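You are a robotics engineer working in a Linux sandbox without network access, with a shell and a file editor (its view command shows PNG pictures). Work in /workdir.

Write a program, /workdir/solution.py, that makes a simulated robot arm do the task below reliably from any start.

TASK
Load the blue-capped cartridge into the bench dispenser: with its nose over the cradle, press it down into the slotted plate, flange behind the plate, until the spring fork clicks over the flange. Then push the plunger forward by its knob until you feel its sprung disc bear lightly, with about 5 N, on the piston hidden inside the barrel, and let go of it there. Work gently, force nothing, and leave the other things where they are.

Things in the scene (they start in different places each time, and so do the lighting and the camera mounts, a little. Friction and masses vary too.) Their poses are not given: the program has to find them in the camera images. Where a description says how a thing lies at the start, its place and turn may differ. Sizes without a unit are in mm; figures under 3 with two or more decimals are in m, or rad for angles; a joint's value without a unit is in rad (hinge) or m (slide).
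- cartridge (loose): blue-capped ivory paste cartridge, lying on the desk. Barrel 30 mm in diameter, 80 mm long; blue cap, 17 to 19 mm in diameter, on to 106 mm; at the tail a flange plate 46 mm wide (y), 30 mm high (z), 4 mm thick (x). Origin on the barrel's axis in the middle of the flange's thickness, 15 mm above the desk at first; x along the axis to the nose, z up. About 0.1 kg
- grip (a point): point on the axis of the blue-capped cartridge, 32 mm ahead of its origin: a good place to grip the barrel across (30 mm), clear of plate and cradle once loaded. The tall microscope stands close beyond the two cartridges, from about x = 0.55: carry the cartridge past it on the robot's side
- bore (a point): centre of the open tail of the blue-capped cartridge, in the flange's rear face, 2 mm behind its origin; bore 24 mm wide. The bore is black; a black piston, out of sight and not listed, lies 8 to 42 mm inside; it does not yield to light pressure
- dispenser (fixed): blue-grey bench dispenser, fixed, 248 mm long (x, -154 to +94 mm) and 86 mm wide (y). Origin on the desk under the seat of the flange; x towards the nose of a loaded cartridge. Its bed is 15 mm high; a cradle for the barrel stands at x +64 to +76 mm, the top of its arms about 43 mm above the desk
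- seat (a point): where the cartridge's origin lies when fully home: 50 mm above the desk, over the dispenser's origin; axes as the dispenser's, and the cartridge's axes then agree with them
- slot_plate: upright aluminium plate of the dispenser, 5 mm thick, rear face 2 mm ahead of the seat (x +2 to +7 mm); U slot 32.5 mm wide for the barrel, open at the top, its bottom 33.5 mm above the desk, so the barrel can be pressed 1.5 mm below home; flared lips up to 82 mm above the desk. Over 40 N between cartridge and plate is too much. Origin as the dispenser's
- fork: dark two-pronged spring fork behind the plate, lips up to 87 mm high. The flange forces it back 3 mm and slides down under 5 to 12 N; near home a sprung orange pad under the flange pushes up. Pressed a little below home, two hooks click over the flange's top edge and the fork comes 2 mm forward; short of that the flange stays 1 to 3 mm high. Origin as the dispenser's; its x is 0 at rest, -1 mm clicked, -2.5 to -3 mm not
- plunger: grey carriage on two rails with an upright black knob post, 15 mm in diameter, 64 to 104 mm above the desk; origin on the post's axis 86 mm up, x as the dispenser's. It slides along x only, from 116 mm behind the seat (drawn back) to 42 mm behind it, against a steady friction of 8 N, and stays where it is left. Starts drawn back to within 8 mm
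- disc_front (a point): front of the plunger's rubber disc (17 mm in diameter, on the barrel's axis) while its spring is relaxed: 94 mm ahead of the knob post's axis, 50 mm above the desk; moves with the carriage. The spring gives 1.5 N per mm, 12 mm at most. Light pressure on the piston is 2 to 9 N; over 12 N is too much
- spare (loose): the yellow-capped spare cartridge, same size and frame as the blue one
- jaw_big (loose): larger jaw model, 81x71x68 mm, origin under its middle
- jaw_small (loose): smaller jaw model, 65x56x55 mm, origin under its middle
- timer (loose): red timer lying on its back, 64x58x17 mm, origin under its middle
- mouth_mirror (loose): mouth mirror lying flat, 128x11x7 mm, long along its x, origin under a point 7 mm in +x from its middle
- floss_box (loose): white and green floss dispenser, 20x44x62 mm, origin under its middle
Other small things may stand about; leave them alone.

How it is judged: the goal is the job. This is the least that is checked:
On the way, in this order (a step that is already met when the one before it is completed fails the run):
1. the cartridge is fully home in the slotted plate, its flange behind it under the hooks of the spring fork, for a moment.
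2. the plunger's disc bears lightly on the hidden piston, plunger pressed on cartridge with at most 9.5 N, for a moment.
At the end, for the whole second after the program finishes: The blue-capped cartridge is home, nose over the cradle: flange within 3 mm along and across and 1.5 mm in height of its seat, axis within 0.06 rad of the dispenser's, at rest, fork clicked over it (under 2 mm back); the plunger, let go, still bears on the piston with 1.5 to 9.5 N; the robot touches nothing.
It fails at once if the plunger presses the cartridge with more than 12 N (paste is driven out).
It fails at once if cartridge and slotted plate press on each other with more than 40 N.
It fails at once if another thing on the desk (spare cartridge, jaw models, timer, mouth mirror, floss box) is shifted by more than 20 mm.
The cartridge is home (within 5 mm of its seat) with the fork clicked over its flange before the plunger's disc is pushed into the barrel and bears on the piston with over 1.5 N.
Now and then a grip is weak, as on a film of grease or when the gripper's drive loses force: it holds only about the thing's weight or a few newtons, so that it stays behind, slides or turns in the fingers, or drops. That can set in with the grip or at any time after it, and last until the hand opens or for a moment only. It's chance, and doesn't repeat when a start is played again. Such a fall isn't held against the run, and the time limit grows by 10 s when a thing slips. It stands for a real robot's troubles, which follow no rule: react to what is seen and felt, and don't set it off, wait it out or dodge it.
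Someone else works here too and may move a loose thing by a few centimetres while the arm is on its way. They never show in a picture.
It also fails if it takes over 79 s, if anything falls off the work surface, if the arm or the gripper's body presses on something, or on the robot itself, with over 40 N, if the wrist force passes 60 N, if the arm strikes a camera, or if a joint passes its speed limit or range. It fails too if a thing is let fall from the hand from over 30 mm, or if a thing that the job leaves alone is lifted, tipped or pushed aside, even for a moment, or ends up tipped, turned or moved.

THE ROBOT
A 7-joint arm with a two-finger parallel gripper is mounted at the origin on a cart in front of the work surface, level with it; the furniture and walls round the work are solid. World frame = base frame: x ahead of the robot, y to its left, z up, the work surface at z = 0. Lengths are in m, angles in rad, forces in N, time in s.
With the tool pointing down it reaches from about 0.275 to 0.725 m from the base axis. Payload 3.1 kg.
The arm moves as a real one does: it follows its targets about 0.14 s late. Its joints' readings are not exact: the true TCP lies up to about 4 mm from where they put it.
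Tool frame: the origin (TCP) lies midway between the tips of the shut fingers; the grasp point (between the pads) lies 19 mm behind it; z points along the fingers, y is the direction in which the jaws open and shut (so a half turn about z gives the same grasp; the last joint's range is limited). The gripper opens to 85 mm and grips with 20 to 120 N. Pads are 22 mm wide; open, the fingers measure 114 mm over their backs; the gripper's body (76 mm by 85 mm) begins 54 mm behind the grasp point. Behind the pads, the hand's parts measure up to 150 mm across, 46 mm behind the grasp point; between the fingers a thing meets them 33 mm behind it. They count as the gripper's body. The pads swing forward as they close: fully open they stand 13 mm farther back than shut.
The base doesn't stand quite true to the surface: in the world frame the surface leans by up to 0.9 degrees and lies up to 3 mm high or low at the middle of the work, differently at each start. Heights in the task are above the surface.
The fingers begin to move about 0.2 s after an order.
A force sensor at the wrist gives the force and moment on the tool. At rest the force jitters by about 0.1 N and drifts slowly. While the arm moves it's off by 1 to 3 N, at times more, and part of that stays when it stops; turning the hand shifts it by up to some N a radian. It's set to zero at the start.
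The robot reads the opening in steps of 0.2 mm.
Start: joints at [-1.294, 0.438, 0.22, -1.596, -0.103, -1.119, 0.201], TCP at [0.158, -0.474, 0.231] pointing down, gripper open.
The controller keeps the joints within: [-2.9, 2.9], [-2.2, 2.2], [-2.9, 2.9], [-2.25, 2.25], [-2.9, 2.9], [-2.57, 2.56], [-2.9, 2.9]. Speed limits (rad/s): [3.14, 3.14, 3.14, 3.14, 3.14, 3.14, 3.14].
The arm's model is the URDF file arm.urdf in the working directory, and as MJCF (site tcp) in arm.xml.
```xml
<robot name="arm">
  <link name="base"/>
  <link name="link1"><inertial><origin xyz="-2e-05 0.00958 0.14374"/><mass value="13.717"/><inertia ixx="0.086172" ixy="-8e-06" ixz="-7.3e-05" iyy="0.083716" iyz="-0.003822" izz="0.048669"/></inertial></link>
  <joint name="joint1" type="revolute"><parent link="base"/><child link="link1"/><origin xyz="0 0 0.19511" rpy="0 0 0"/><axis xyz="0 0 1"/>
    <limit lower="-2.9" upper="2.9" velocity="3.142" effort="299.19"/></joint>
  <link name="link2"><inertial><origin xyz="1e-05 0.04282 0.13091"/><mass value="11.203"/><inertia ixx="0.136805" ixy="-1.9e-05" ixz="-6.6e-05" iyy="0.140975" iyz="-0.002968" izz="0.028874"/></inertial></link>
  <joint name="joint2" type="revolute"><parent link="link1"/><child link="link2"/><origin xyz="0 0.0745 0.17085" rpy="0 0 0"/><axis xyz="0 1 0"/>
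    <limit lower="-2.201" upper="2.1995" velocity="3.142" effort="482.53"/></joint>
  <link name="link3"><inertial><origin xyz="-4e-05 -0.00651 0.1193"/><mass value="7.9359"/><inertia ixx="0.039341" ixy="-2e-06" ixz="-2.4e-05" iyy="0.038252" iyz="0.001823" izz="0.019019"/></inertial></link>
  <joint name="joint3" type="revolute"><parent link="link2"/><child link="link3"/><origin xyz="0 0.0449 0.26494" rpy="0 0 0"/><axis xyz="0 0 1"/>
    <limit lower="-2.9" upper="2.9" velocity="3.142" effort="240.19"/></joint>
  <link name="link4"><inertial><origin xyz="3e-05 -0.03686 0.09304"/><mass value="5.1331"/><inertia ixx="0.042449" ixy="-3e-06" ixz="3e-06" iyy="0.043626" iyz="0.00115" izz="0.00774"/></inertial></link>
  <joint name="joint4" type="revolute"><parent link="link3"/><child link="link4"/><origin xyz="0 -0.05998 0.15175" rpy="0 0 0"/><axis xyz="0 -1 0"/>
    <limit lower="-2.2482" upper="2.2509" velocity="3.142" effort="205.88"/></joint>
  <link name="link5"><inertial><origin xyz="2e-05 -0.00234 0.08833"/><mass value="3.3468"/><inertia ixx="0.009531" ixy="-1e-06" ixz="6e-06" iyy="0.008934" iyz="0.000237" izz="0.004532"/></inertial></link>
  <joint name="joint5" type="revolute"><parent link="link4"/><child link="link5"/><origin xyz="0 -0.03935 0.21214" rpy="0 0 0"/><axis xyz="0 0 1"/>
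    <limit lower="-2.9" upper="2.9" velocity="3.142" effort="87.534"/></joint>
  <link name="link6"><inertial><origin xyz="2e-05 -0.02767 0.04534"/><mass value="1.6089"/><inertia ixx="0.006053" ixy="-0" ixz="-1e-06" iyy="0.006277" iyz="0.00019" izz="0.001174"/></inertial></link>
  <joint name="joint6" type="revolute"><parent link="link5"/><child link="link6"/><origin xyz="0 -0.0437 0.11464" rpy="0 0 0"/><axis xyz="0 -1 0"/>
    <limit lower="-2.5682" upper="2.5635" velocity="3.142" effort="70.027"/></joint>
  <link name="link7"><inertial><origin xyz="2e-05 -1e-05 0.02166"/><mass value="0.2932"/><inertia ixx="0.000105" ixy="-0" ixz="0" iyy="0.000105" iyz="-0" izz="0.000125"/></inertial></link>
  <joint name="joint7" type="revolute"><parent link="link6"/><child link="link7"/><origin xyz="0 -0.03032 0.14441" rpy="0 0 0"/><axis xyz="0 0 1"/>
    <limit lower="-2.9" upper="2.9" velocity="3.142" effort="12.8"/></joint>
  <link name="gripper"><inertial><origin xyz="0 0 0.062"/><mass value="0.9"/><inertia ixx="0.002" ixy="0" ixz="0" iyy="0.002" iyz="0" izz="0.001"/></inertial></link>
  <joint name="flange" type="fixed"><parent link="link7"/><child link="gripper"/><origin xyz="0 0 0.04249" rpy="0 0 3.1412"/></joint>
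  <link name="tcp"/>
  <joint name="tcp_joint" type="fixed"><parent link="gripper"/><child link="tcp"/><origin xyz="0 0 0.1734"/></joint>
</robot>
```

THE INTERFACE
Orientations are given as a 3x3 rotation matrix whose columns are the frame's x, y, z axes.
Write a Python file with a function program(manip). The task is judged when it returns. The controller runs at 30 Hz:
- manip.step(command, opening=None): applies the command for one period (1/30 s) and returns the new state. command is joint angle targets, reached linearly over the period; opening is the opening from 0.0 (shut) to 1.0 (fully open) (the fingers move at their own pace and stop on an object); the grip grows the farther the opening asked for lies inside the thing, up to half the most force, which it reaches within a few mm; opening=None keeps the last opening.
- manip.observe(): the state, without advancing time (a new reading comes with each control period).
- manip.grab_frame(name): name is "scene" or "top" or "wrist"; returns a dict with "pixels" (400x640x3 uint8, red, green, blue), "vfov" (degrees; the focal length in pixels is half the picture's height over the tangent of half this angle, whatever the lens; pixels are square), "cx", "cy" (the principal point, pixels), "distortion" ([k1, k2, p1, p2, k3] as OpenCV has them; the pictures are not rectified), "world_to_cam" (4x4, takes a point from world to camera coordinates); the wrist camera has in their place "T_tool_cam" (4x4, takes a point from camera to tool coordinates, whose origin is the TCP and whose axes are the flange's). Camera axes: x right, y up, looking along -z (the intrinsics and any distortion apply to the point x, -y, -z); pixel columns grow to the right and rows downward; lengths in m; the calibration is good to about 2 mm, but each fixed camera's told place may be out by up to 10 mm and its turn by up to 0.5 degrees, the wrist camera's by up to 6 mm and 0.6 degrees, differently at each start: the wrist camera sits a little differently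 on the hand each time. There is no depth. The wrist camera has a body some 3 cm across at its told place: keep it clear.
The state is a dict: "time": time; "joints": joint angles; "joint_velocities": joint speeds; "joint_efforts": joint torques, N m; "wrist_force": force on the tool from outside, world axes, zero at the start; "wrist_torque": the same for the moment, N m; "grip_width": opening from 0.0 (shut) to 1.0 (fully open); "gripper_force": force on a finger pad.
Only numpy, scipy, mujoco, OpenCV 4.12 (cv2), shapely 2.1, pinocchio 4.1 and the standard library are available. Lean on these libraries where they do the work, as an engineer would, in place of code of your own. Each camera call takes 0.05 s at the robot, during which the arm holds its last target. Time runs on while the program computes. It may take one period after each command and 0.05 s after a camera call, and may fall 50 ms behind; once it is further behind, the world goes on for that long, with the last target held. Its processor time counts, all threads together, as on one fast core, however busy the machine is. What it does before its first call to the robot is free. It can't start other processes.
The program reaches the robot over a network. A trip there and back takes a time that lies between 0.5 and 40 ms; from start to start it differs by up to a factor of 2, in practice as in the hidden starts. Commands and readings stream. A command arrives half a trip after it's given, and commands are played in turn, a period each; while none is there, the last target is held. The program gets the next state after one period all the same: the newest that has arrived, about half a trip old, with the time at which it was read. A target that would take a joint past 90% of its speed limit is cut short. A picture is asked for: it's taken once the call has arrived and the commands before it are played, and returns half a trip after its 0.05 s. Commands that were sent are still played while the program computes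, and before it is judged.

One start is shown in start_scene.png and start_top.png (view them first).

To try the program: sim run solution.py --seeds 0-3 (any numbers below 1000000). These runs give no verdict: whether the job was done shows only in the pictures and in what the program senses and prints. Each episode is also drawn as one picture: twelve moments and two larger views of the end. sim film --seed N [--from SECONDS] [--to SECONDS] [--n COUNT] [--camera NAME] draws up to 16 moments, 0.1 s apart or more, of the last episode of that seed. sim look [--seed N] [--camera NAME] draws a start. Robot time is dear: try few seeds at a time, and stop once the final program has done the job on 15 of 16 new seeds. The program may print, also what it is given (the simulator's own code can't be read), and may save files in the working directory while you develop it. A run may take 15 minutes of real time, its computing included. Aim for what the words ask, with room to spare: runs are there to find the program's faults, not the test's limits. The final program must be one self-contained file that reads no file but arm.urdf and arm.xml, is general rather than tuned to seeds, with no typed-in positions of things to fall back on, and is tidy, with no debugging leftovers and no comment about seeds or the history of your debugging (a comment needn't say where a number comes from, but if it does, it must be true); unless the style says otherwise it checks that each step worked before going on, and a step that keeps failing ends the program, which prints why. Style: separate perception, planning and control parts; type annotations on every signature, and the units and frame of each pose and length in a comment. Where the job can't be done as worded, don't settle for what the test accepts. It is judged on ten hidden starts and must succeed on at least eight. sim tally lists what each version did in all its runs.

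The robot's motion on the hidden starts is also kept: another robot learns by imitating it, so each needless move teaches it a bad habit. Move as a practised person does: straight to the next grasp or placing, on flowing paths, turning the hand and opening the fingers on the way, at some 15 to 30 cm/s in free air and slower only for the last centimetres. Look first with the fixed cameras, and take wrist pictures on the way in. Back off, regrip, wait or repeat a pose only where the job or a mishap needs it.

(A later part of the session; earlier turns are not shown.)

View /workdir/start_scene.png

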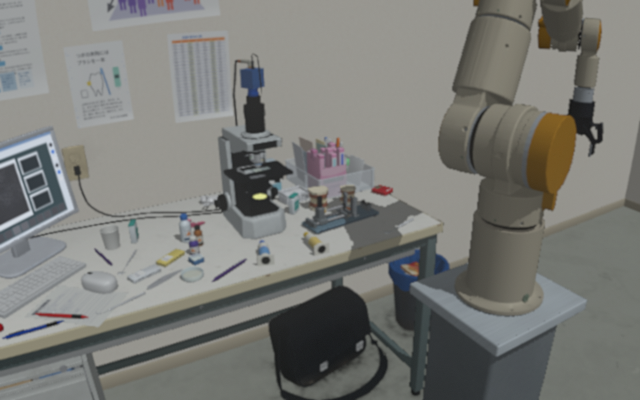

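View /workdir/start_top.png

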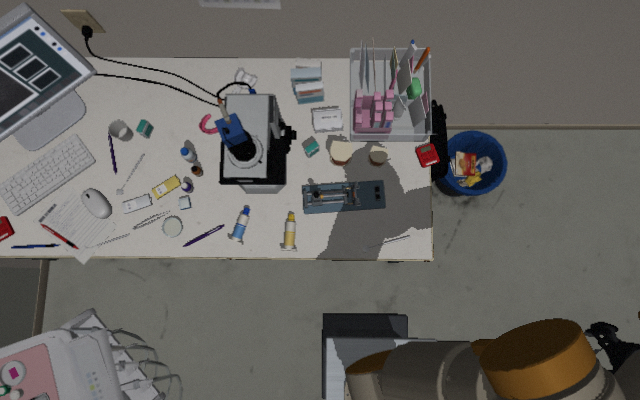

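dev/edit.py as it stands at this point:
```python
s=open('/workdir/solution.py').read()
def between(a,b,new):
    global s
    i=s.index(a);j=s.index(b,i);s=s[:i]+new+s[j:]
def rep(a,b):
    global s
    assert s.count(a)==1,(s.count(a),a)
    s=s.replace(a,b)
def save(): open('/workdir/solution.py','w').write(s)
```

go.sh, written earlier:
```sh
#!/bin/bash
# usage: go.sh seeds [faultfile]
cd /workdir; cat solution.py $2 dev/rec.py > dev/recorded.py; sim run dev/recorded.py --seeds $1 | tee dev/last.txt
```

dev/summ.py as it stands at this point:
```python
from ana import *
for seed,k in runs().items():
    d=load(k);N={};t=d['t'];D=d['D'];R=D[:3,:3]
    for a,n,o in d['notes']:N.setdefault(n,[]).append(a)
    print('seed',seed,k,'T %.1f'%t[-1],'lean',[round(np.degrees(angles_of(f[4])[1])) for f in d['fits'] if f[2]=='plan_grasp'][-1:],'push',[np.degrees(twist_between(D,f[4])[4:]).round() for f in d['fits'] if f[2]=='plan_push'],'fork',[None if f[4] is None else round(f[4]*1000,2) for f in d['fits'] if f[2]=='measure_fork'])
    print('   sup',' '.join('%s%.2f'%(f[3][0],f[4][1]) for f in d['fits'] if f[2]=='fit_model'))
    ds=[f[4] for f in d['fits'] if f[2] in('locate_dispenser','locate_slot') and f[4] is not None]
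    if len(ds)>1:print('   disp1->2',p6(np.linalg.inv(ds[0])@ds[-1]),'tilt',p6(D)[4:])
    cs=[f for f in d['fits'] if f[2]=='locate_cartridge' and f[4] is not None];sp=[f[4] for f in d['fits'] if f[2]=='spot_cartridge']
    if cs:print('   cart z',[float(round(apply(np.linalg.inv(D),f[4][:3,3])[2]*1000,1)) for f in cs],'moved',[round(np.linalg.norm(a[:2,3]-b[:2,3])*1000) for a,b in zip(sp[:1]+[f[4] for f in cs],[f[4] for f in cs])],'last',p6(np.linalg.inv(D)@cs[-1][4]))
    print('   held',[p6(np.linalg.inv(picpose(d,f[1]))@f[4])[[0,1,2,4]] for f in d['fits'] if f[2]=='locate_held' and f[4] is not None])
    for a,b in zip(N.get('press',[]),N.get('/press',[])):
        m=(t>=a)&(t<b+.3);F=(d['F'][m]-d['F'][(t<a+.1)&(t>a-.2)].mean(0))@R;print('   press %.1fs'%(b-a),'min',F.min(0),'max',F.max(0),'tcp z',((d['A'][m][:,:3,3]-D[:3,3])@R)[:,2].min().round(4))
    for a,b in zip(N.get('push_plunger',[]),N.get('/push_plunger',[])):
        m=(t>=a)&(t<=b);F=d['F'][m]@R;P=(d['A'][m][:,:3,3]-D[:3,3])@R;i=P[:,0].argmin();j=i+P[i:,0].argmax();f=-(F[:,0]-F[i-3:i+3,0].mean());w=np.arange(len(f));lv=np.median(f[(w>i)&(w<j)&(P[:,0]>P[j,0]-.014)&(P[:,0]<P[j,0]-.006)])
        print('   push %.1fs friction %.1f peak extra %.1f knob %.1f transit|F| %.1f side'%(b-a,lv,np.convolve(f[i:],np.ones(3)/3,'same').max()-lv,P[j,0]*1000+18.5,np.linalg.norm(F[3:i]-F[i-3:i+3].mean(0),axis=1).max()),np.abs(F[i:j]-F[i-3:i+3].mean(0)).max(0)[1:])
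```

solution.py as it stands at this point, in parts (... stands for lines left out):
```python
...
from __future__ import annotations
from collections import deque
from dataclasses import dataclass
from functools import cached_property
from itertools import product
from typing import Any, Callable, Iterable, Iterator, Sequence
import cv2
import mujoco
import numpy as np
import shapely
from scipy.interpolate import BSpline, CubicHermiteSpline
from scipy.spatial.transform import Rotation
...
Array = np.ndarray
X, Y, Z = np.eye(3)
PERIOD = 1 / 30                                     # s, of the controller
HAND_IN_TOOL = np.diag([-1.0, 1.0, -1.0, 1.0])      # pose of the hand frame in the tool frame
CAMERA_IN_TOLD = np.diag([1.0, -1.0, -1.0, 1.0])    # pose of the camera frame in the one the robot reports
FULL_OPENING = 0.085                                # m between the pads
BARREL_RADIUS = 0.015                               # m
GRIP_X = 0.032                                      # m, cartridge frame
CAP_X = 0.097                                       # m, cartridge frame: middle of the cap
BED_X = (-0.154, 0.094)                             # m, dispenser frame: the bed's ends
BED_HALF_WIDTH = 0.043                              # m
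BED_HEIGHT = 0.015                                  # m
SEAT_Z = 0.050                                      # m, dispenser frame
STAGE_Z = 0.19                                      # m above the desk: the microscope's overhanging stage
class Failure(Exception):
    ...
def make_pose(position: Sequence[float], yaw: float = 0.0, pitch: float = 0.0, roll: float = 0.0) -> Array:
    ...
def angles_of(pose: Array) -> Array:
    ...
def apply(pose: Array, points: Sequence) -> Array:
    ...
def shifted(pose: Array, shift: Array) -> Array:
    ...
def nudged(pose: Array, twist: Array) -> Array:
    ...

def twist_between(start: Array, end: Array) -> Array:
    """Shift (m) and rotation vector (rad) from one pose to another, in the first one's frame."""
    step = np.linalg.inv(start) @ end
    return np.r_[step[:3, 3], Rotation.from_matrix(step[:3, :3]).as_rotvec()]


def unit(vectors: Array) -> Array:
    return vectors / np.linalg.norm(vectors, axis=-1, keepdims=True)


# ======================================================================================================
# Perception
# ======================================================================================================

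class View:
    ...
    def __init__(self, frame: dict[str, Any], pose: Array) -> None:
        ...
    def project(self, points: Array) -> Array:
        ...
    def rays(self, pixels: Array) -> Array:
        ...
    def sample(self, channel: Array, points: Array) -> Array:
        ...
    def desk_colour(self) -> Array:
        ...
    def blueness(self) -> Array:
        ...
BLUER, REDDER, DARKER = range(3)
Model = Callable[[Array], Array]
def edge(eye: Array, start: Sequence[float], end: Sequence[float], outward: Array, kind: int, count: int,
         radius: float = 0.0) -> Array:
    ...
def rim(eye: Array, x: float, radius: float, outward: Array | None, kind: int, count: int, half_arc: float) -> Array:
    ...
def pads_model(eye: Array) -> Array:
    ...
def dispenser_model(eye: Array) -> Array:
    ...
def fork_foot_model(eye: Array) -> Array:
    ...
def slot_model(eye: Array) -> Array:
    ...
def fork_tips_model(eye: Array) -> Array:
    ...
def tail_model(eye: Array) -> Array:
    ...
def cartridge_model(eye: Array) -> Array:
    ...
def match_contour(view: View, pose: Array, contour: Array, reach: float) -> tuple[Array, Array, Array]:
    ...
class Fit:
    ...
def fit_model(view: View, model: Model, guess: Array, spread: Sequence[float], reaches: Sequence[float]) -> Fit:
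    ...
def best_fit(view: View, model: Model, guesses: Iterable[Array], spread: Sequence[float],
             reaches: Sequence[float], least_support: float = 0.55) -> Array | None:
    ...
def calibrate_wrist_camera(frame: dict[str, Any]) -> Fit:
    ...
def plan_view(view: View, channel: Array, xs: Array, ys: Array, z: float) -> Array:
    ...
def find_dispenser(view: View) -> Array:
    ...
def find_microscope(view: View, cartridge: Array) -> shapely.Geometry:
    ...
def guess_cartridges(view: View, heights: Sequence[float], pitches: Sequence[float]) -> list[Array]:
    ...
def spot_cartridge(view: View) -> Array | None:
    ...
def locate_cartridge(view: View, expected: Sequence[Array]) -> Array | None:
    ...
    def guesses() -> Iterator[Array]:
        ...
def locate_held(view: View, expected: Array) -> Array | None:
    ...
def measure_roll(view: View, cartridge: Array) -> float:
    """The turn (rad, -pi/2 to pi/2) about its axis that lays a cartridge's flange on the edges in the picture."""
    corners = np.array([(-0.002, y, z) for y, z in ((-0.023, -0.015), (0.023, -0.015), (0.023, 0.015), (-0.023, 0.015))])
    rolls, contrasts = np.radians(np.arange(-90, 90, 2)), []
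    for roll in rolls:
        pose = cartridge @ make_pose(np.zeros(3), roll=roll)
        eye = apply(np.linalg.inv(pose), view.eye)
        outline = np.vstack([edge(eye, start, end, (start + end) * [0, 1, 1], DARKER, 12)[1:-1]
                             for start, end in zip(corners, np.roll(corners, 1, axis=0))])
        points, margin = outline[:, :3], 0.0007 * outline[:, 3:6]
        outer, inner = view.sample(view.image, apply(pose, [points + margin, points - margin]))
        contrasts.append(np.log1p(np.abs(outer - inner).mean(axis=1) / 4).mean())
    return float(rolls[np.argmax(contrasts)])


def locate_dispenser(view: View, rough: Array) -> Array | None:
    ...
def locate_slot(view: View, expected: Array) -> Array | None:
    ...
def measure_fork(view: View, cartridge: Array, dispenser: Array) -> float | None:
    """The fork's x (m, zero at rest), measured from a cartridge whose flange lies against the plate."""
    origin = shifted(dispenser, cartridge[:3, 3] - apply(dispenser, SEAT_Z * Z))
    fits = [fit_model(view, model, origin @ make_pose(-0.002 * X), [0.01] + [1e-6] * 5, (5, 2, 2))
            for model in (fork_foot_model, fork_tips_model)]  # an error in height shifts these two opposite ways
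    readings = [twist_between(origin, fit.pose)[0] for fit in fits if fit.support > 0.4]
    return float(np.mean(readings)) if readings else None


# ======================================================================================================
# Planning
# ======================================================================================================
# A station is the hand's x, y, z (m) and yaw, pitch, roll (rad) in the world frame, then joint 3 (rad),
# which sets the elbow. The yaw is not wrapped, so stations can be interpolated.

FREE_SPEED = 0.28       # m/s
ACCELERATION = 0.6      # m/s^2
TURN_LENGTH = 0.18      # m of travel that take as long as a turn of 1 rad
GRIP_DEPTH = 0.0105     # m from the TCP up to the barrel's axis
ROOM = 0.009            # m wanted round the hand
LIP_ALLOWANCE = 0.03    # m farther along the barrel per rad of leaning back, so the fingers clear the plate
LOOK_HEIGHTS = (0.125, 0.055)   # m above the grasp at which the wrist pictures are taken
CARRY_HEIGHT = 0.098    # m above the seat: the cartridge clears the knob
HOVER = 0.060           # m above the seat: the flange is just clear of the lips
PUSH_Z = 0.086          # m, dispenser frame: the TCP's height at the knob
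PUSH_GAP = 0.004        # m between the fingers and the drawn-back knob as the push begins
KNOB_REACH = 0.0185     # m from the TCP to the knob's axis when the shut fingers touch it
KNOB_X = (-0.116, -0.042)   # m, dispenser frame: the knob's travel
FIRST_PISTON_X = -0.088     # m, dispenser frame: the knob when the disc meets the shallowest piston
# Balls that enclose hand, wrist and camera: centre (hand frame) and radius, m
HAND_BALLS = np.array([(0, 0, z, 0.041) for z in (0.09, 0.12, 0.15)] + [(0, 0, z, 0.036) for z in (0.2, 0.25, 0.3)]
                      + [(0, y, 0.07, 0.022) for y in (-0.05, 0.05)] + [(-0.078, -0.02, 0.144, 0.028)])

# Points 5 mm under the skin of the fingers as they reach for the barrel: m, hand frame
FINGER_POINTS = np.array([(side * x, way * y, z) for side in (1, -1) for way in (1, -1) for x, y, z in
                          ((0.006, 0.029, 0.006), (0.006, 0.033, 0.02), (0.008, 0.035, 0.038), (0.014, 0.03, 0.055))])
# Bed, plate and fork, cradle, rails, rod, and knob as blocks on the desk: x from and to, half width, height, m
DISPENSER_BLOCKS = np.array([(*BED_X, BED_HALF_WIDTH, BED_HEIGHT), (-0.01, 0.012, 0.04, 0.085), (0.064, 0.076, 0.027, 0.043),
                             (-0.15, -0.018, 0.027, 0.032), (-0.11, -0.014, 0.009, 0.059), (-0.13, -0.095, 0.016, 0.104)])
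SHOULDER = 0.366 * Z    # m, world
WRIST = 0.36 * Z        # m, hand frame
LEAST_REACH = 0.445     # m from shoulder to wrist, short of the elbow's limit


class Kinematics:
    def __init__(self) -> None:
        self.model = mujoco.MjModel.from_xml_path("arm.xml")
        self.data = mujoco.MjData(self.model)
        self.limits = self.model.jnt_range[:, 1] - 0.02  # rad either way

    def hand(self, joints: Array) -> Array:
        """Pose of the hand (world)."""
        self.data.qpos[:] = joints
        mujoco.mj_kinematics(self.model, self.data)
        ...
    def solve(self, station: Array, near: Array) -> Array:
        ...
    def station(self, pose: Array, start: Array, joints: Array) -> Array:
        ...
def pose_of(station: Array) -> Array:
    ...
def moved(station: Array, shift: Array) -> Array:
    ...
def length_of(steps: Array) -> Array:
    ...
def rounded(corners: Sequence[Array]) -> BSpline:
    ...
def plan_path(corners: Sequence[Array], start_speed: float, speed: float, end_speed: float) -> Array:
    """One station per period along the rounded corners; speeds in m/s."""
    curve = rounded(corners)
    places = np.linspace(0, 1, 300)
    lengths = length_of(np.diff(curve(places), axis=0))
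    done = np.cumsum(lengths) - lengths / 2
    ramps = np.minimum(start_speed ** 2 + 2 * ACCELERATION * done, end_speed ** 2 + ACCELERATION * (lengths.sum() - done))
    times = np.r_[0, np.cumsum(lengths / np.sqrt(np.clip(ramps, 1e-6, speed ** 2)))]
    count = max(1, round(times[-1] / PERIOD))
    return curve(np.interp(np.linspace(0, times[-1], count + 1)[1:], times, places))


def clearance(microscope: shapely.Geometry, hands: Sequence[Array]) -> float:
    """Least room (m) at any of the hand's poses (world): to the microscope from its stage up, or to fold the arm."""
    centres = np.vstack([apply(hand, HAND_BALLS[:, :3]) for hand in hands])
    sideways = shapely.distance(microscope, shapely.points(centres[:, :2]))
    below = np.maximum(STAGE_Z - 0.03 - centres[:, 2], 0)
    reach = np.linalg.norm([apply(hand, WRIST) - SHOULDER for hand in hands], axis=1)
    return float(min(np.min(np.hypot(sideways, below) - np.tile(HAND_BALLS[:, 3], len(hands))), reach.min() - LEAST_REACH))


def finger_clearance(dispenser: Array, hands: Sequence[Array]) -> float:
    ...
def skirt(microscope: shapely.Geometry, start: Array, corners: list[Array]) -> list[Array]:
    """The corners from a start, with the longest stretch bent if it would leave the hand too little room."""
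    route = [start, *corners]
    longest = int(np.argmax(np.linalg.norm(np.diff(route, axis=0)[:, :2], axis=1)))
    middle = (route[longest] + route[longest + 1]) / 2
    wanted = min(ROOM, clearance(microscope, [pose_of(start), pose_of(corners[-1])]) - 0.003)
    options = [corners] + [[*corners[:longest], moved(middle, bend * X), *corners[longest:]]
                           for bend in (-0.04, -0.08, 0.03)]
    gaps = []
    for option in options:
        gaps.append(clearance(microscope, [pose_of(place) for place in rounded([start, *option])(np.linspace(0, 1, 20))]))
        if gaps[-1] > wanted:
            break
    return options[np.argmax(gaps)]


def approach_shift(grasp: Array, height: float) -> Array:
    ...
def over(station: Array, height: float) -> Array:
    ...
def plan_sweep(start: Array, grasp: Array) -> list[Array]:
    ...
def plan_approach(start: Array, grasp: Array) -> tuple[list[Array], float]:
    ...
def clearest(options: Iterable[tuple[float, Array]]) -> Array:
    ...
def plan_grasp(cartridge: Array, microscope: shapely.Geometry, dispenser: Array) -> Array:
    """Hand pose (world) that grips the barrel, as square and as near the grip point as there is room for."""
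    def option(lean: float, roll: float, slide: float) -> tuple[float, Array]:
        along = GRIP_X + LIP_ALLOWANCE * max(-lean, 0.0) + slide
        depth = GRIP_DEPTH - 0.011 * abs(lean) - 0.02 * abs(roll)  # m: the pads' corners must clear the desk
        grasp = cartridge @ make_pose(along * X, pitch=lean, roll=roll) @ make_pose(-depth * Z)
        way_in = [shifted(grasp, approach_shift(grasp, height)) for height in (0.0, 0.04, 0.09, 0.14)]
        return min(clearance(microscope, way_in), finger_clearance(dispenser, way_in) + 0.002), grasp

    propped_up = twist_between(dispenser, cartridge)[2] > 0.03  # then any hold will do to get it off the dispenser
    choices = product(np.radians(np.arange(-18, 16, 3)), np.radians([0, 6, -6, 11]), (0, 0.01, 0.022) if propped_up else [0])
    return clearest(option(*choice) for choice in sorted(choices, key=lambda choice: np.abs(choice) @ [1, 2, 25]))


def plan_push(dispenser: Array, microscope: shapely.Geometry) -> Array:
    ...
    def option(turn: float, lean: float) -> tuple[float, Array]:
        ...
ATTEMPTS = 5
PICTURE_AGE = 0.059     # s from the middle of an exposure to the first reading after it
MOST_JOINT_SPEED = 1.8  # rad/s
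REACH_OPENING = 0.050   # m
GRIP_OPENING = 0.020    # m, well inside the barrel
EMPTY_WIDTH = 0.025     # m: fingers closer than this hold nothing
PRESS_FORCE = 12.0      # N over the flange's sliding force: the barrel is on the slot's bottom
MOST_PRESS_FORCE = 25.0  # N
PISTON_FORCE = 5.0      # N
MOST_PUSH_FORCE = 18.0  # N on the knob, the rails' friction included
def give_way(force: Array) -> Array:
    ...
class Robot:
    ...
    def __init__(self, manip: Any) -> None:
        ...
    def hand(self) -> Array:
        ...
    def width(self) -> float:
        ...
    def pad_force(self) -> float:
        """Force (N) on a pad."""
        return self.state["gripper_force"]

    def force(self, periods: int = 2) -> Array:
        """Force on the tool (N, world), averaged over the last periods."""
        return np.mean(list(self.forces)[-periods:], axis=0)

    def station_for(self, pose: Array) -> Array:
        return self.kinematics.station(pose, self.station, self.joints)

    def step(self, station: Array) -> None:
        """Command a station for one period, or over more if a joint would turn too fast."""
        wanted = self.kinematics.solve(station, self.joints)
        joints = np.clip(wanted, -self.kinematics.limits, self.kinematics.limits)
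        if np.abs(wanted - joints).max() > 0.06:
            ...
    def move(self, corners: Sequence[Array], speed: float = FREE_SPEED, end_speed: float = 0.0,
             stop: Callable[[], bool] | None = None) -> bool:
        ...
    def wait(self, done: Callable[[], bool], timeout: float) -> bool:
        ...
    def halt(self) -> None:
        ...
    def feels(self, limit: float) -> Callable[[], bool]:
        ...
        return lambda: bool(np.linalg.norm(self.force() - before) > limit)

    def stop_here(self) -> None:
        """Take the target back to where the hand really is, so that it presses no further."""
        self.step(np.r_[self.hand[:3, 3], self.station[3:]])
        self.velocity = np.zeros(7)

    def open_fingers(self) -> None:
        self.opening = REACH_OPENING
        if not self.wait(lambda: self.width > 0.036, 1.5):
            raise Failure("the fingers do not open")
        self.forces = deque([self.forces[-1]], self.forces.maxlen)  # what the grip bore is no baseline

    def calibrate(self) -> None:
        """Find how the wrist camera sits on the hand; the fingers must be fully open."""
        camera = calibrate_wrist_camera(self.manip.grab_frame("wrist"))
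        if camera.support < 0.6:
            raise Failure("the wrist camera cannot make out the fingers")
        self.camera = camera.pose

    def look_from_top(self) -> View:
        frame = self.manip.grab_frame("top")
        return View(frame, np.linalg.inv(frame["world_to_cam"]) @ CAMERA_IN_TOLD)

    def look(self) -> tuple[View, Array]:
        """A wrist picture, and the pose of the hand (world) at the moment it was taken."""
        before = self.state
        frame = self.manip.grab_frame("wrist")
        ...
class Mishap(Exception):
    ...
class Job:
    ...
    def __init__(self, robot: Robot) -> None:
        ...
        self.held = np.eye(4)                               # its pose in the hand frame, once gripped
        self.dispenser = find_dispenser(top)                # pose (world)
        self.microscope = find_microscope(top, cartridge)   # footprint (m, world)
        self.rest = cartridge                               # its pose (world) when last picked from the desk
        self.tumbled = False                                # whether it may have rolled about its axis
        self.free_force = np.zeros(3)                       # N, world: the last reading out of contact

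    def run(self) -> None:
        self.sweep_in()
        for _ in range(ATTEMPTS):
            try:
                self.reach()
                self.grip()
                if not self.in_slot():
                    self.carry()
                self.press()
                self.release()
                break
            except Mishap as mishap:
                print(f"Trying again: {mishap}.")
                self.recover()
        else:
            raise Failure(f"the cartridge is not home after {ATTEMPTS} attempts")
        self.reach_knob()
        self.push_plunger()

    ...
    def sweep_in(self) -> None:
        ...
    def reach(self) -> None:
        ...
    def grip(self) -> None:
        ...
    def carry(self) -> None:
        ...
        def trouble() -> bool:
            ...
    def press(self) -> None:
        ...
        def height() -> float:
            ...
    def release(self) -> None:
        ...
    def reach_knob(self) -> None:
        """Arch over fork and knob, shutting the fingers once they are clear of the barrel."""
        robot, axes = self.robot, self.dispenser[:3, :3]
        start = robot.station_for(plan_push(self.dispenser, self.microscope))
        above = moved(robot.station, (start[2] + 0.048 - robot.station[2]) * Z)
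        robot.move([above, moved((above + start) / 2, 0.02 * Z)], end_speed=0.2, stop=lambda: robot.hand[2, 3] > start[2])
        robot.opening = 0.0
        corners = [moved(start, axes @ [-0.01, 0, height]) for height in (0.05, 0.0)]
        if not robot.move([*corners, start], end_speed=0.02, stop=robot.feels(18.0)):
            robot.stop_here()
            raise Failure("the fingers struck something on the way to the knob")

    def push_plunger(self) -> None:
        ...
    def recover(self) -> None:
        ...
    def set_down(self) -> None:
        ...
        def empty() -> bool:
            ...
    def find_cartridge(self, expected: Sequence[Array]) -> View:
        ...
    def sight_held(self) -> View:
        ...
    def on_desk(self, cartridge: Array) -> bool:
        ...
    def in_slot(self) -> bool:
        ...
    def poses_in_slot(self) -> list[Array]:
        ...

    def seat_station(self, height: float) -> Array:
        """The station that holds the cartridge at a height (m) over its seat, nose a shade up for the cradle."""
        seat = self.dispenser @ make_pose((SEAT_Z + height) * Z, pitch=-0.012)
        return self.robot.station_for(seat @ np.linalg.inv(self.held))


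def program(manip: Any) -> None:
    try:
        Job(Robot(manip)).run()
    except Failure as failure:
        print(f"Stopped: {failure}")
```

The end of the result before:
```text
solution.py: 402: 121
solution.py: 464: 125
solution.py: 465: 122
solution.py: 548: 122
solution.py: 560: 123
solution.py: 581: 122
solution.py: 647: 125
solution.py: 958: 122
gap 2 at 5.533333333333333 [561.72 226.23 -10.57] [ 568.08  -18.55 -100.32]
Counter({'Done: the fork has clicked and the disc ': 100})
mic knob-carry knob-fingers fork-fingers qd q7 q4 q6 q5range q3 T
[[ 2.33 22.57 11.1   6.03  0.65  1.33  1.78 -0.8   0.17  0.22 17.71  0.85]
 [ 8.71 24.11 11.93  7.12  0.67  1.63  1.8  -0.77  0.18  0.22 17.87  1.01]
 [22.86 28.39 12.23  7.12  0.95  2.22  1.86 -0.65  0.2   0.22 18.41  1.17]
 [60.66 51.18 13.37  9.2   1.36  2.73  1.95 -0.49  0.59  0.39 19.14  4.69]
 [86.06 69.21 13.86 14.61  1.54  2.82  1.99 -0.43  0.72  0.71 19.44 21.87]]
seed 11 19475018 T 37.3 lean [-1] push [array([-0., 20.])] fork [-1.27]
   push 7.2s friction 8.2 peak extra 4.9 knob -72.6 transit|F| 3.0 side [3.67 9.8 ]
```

```bash
cd /workdir/dev && cat > e.py <<'EOF'
from edit import *
rep('''    corners = np.array([(-0.002, y, z) for y, z in ((-0.023, -0.015), (0.023, -0.015), (0.023, 0.015), (-0.023, 0.015))])
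''','''    corners = np.array([(-1, -1, -1), (-1, 1, -1), (-1, 1, 1), (-1, -1, 1)]) * [0.002, 0.023, 0.015]  # m, rear face
''')
between('''DISPENSER_BLOCKS = ''','''SHOULDER =''','''DISPENSER_BLOCKS = np.array([(*BED_X, BED_HALF_WIDTH, BED_HEIGHT), (-0.01, 0.012, 0.04, 0.085),
                             (0.064, 0.076, 0.027, 0.043), (-0.15, -0.018, 0.027, 0.032),
                             (-0.11, -0.014, 0.009, 0.059), (-0.13, -0.095, 0.016, 0.104)])
''')
rep('''    ramps = np.minimum(start_speed ** 2 + 2 * ACCELERATION * done, end_speed ** 2 + ACCELERATION * (lengths.sum() - done))
''','''    left = lengths.sum() - done
    ramps = np.minimum(start_speed ** 2 + 2 * ACCELERATION * done, end_speed ** 2 + ACCELERATION * left)
''')
rep('''    return float(min(np.min(np.hypot(sideways, below) - np.tile(HAND_BALLS[:, 3], len(hands))), reach.min() - LEAST_REACH))
''','''    gaps = np.hypot(sideways, below) - np.tile(HAND_BALLS[:, 3], len(hands))
    return float(min(gaps.min(), reach.min() - LEAST_REACH))
''')
rep('''        gaps.append(clearance(microscope, [pose_of(place) for place in rounded([start, *option])(np.linspace(0, 1, 20))]))
''','''        stations = rounded([start, *option])(np.linspace(0, 1, 20))
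        gaps.append(clearance(microscope, [pose_of(station) for station in stations]))
''')
rep('''    choices = product(np.radians(np.arange(-18, 16, 3)), np.radians([0, 6, -6, 11]), (0, 0.01, 0.022) if propped_up else [0])
''','''    slides = (0.0, 0.01, 0.022) if propped_up else (0.0,)  # m along the barrel
    choices = product(np.radians(np.arange(-18, 16, 3)), np.radians([0, 6, -6, 11]), slides)
''')
rep('''        robot.move([above, moved((above + start) / 2, 0.02 * Z)], end_speed=0.2, stop=lambda: robot.hand[2, 3] > start[2])
''','''        crest = moved((above + start) / 2, 0.02 * Z)
        robot.move([above, crest], end_speed=0.2, stop=lambda: robot.hand[2, 3] > start[2])
''')
rep('''def unit(vectors: Array) -> Array:
''','''def unit(vectors: Array) -> Array:
    """The vectors scaled to length one."""
''')
rep('''class Kinematics:
''','''class Kinematics:
    """Forward and inverse kinematics on the arm's MuJoCo model."""

''')
rep('''    def station_for(self, pose: Array) -> Array:
''','''    def station_for(self, pose: Array) -> Array:
        """Station for a hand pose (world), as it is best reached from here."""
''')
rep('''    def open_fingers(self) -> None:
''','''    def open_fingers(self) -> None:
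        """Open until the pads are off the barrel."""
''')
rep('''    def look_from_top(self) -> View:
''','''    def look_from_top(self) -> View:
        """A picture from the fixed camera over the desk."""
''')
rep('''    def run(self) -> None:
''','''    def run(self) -> None:
        """Load the cartridge, trying again after a mishap, then push the plunger."""
''')
rep('''def program(manip: Any) -> None:
''','''def program(manip: Any) -> None:
    """Do the job, or print why it had to stop."""
''')
save()
EOF
python3 e.py; cd ..; awk 'length>120{print FILENAME": "FNR": "length}' solution.py
sed -i "s/for a,b in zip(N.get('push_plunger',\[\])/for a,b in zip(N.get('reach_knob',[])/" dev/summ.py
python3 dev/fake.py 10 | head -3; dev/go.sh 100-103; python3 dev/summ.py
```

```text
Counter({'Done: the fork has clicked and the disc ': 10})
mic knob-carry knob-fingers fork-fingers qd q7 q4 q6 q5range q3 T
[[ 9.31 25.08 11.51  7.12  0.67  1.63  1.8  -0.75  0.18  0.22 17.81  0.9 ]
seed 100: ran (21.02 s, 0.12 s of it while the program computed)
  peaks (forces smoothed over 0.04 s; joint_speed as a share of its limit): {'wrist_N': 17.34, 'joint_speed': 0.31}
  printed:
    Done: the fork has clicked and the disc bears on the piston with about 5 N.
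    REC 19866133
seed 101: ran (19.33 s, 0.17 s of it while the program computed)
  peaks (forces smoothed over 0.04 s; joint_speed as a share of its limit): {'wrist_N': 16.65, 'joint_speed': 0.23}
  printed:
    Done: the fork has clicked and the disc bears on the piston with about 5 N.
    REC 19851085
seed 102: ran (21.1 s, 0.22 s of it while the program computed)
  peaks (forces smoothed over 0.04 s; joint_speed as a share of its limit): {'wrist_N': 17.12, 'joint_speed': 0.33}; upsets: ['cartridge was moved 26 mm at 3.3 s']
  printed:
    Done: the fork has clicked and the disc bears on the piston with about 5 N.
    REC 19854938
seed 103: ran (21.92 s, 0.15 s of it while the program computed)
  peaks (forces smoothed over 0.04 s; joint_speed as a share of its limit): {'wrist_N': 14.69, 'joint_speed': 0.28}; upsets: ['cartridge was moved 18 mm at 2.8 s']
  printed:
    Done: the fork has clicked and the disc bears on the piston with about 5 N.
    REC 19859912
seed 100 drawn, picture: /workdir/pics/film_36_100.png
seed 101 drawn, picture: /workdir/pics/film_36_101.png
seed 102 drawn, picture: /workdir/pics/film_36_102.png
seed 103 drawn, picture: /workdir/pics/film_36_103.png
4 run
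seed 100 19866133 T 19.7 lean [0] push [array([0., 0.])] fork [-1.48]
   sup p1.00 c0.77 c0.22 d0.91 d0.64 d0.77 c0.96 c1.00 t0.95 t0.97 s0.77 c0.74 f1.00 f0.81
   disp1->2 [ 4.85 -0.9   3.31  0.02  0.33  0.09] tilt [-0.71 -0.43]
   cart z [15.9, 16.7, 49.5] moved [17, 1, 311] last [ 1.49  0.61 49.46 -0.39  0.51 -0.  ]
   held [array([-32.16,   0.2 ,  10.46,  -0.34]), array([-31.96,   0.31,  10.37,  -0.35])]
   press 2.2s min [-0.39 -4.43 -0.37] max [ 6.5   0.32 18.52] tcp z 0.0372
   push 8.2s friction 7.8 peak extra 5.0 knob -63.5 transit|F| 4.5 side [2.78 6.  ]
seed 101 19851085 T 18.0 lean [-2] push [array([-0., -0.])] fork [-1.11]
   sup p1.00 c0.76 c0.38 d0.93 d0.99 c1.00 c1.00 t0.95 t0.95 s0.77 c0.91 f0.89 f1.00
   disp1->2 [-2.96  0.43  0.89  0.7   0.07  0.17] tilt [-0.58  0.62]
   cart z [15.8, 16.7, 48.1] moved [5, 1, 406] last [ 0.97 -0.4  48.13 -0.25 -0.62  0.  ]
   held [array([-31.92,   0.12,   9.18,  -0.29]), array([-31.85,   0.17,   9.17,  -0.27])]
   press 2.2s min [-0.3 -4.3 -1.1] max [ 8.43  0.47 17.31] tcp z 0.0388
   push 5.9s friction 7.8 peak extra 4.9 knob -82.9 transit|F| 3.1 side [4.07 8.26]
seed 102 19854938 T 19.8 lean [-1] push [array([-0.,  0.])] fork [-1.05]
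   sup p0.95 c0.77 c0.26 d1.00 d0.86 c0.10 c0.99 c1.00 t0.93 t0.91 s0.78 c0.81 f1.00 f0.94
   disp1->2 [ 0.95 -0.16 -0.42  0.18  0.15  0.11] tilt [ 0.82 -0.22]
   cart z [11.9, 12.3, 47.9] moved [33, 1, 274] last [ 1.14 -0.17 47.92 -0.16 -1.16  0.  ]
   held [array([-32.09,   0.41,   9.81,  -0.11]), array([-31.88,   0.46,   9.67,  -0.18])]
   press 2.2s min [-0.74 -4.08 -0.5 ] max [ 6.37  0.5  17.93] tcp z 0.0385
   push 8.0s friction 7.6 peak extra 5.0 knob -65.8 transit|F| 4.5 side [3.86 2.95]
seed 103 19859912 T 20.6 lean [-1] push [array([-0., -0.])] fork [-1.07]
   sup p0.98 c0.70 c0.42 c0.28 c0.31 d0.93 d0.86 c1.00 c1.00 t0.90 t0.91 s0.75 c0.84 f1.00 f1.00
   disp1->2 [-3.66 -0.65  1.01  0.75  0.03  0.08] tilt [-0.15  0.2 ]
   cart z [15.6, 15.4, 48.1] moved [35, 0, 266] last [ 0.7   0.05 48.1  -0.04 -0.61  0.  ]
   held [array([-31.62,   0.24,   8.69,  -0.23]), array([-31.55,   0.25,   8.6 ,  -0.21])]
   press 2.2s min [-0.94 -3.76 -0.51] max [ 6.13  0.98 15.04] tcp z 0.0391
   push 9.6s friction 7.2 peak extra 5.0 knob -51.4 transit|F| 3.5 side [2.77 8.01]
```

View /workdir/pics/film_36_100.png

```bash
cd /workdir && python3 dev/ana.py 103 >/dev/null && echo ok
```

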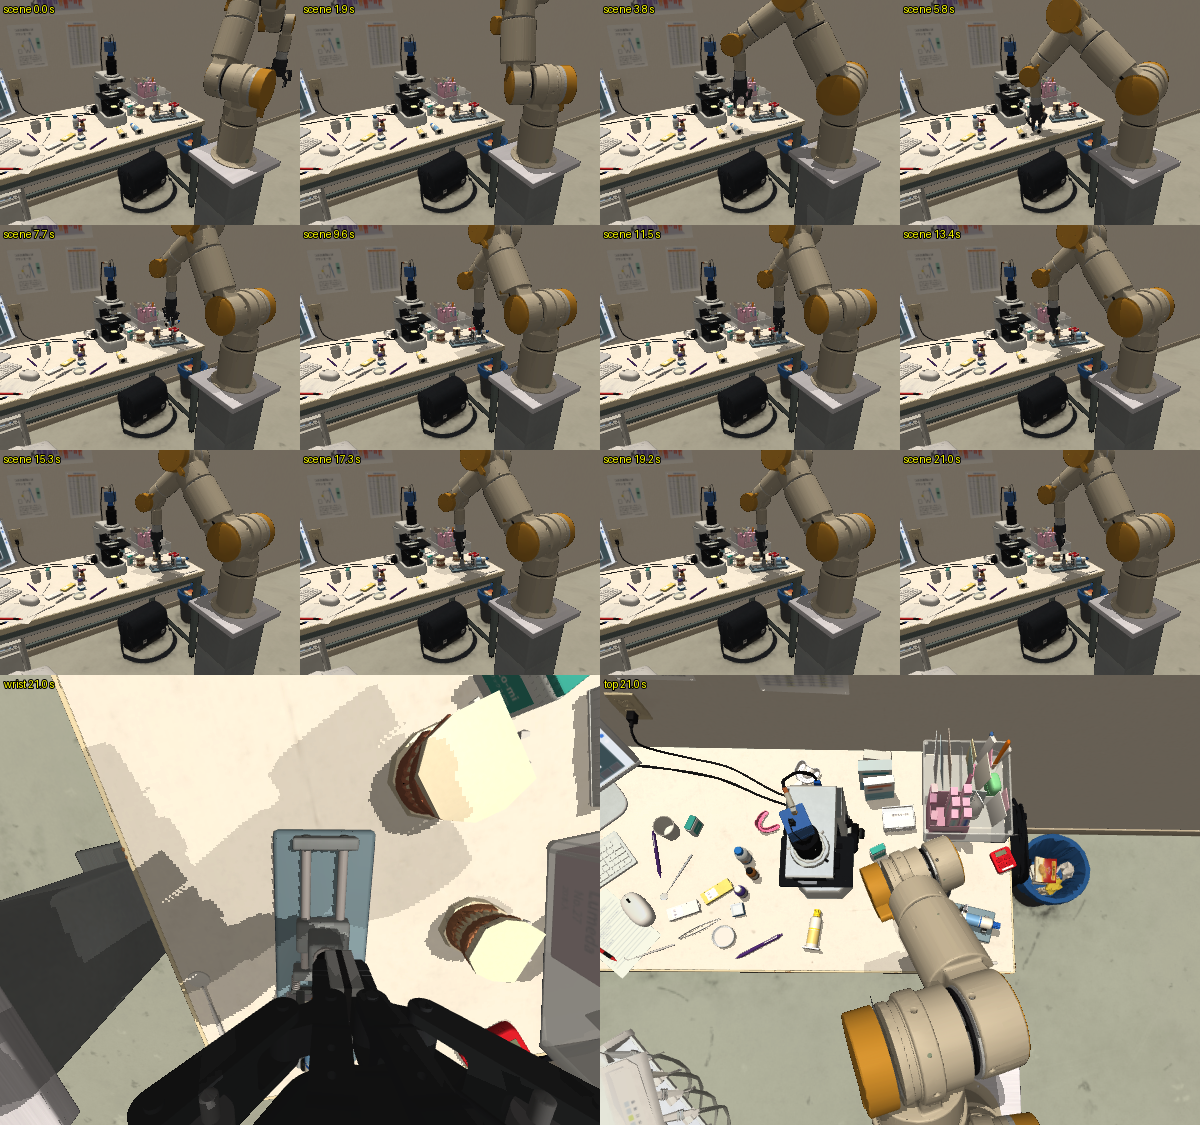

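```text
ok
```

View /workdir/pics/p.png

View /workdir/pics/m.png

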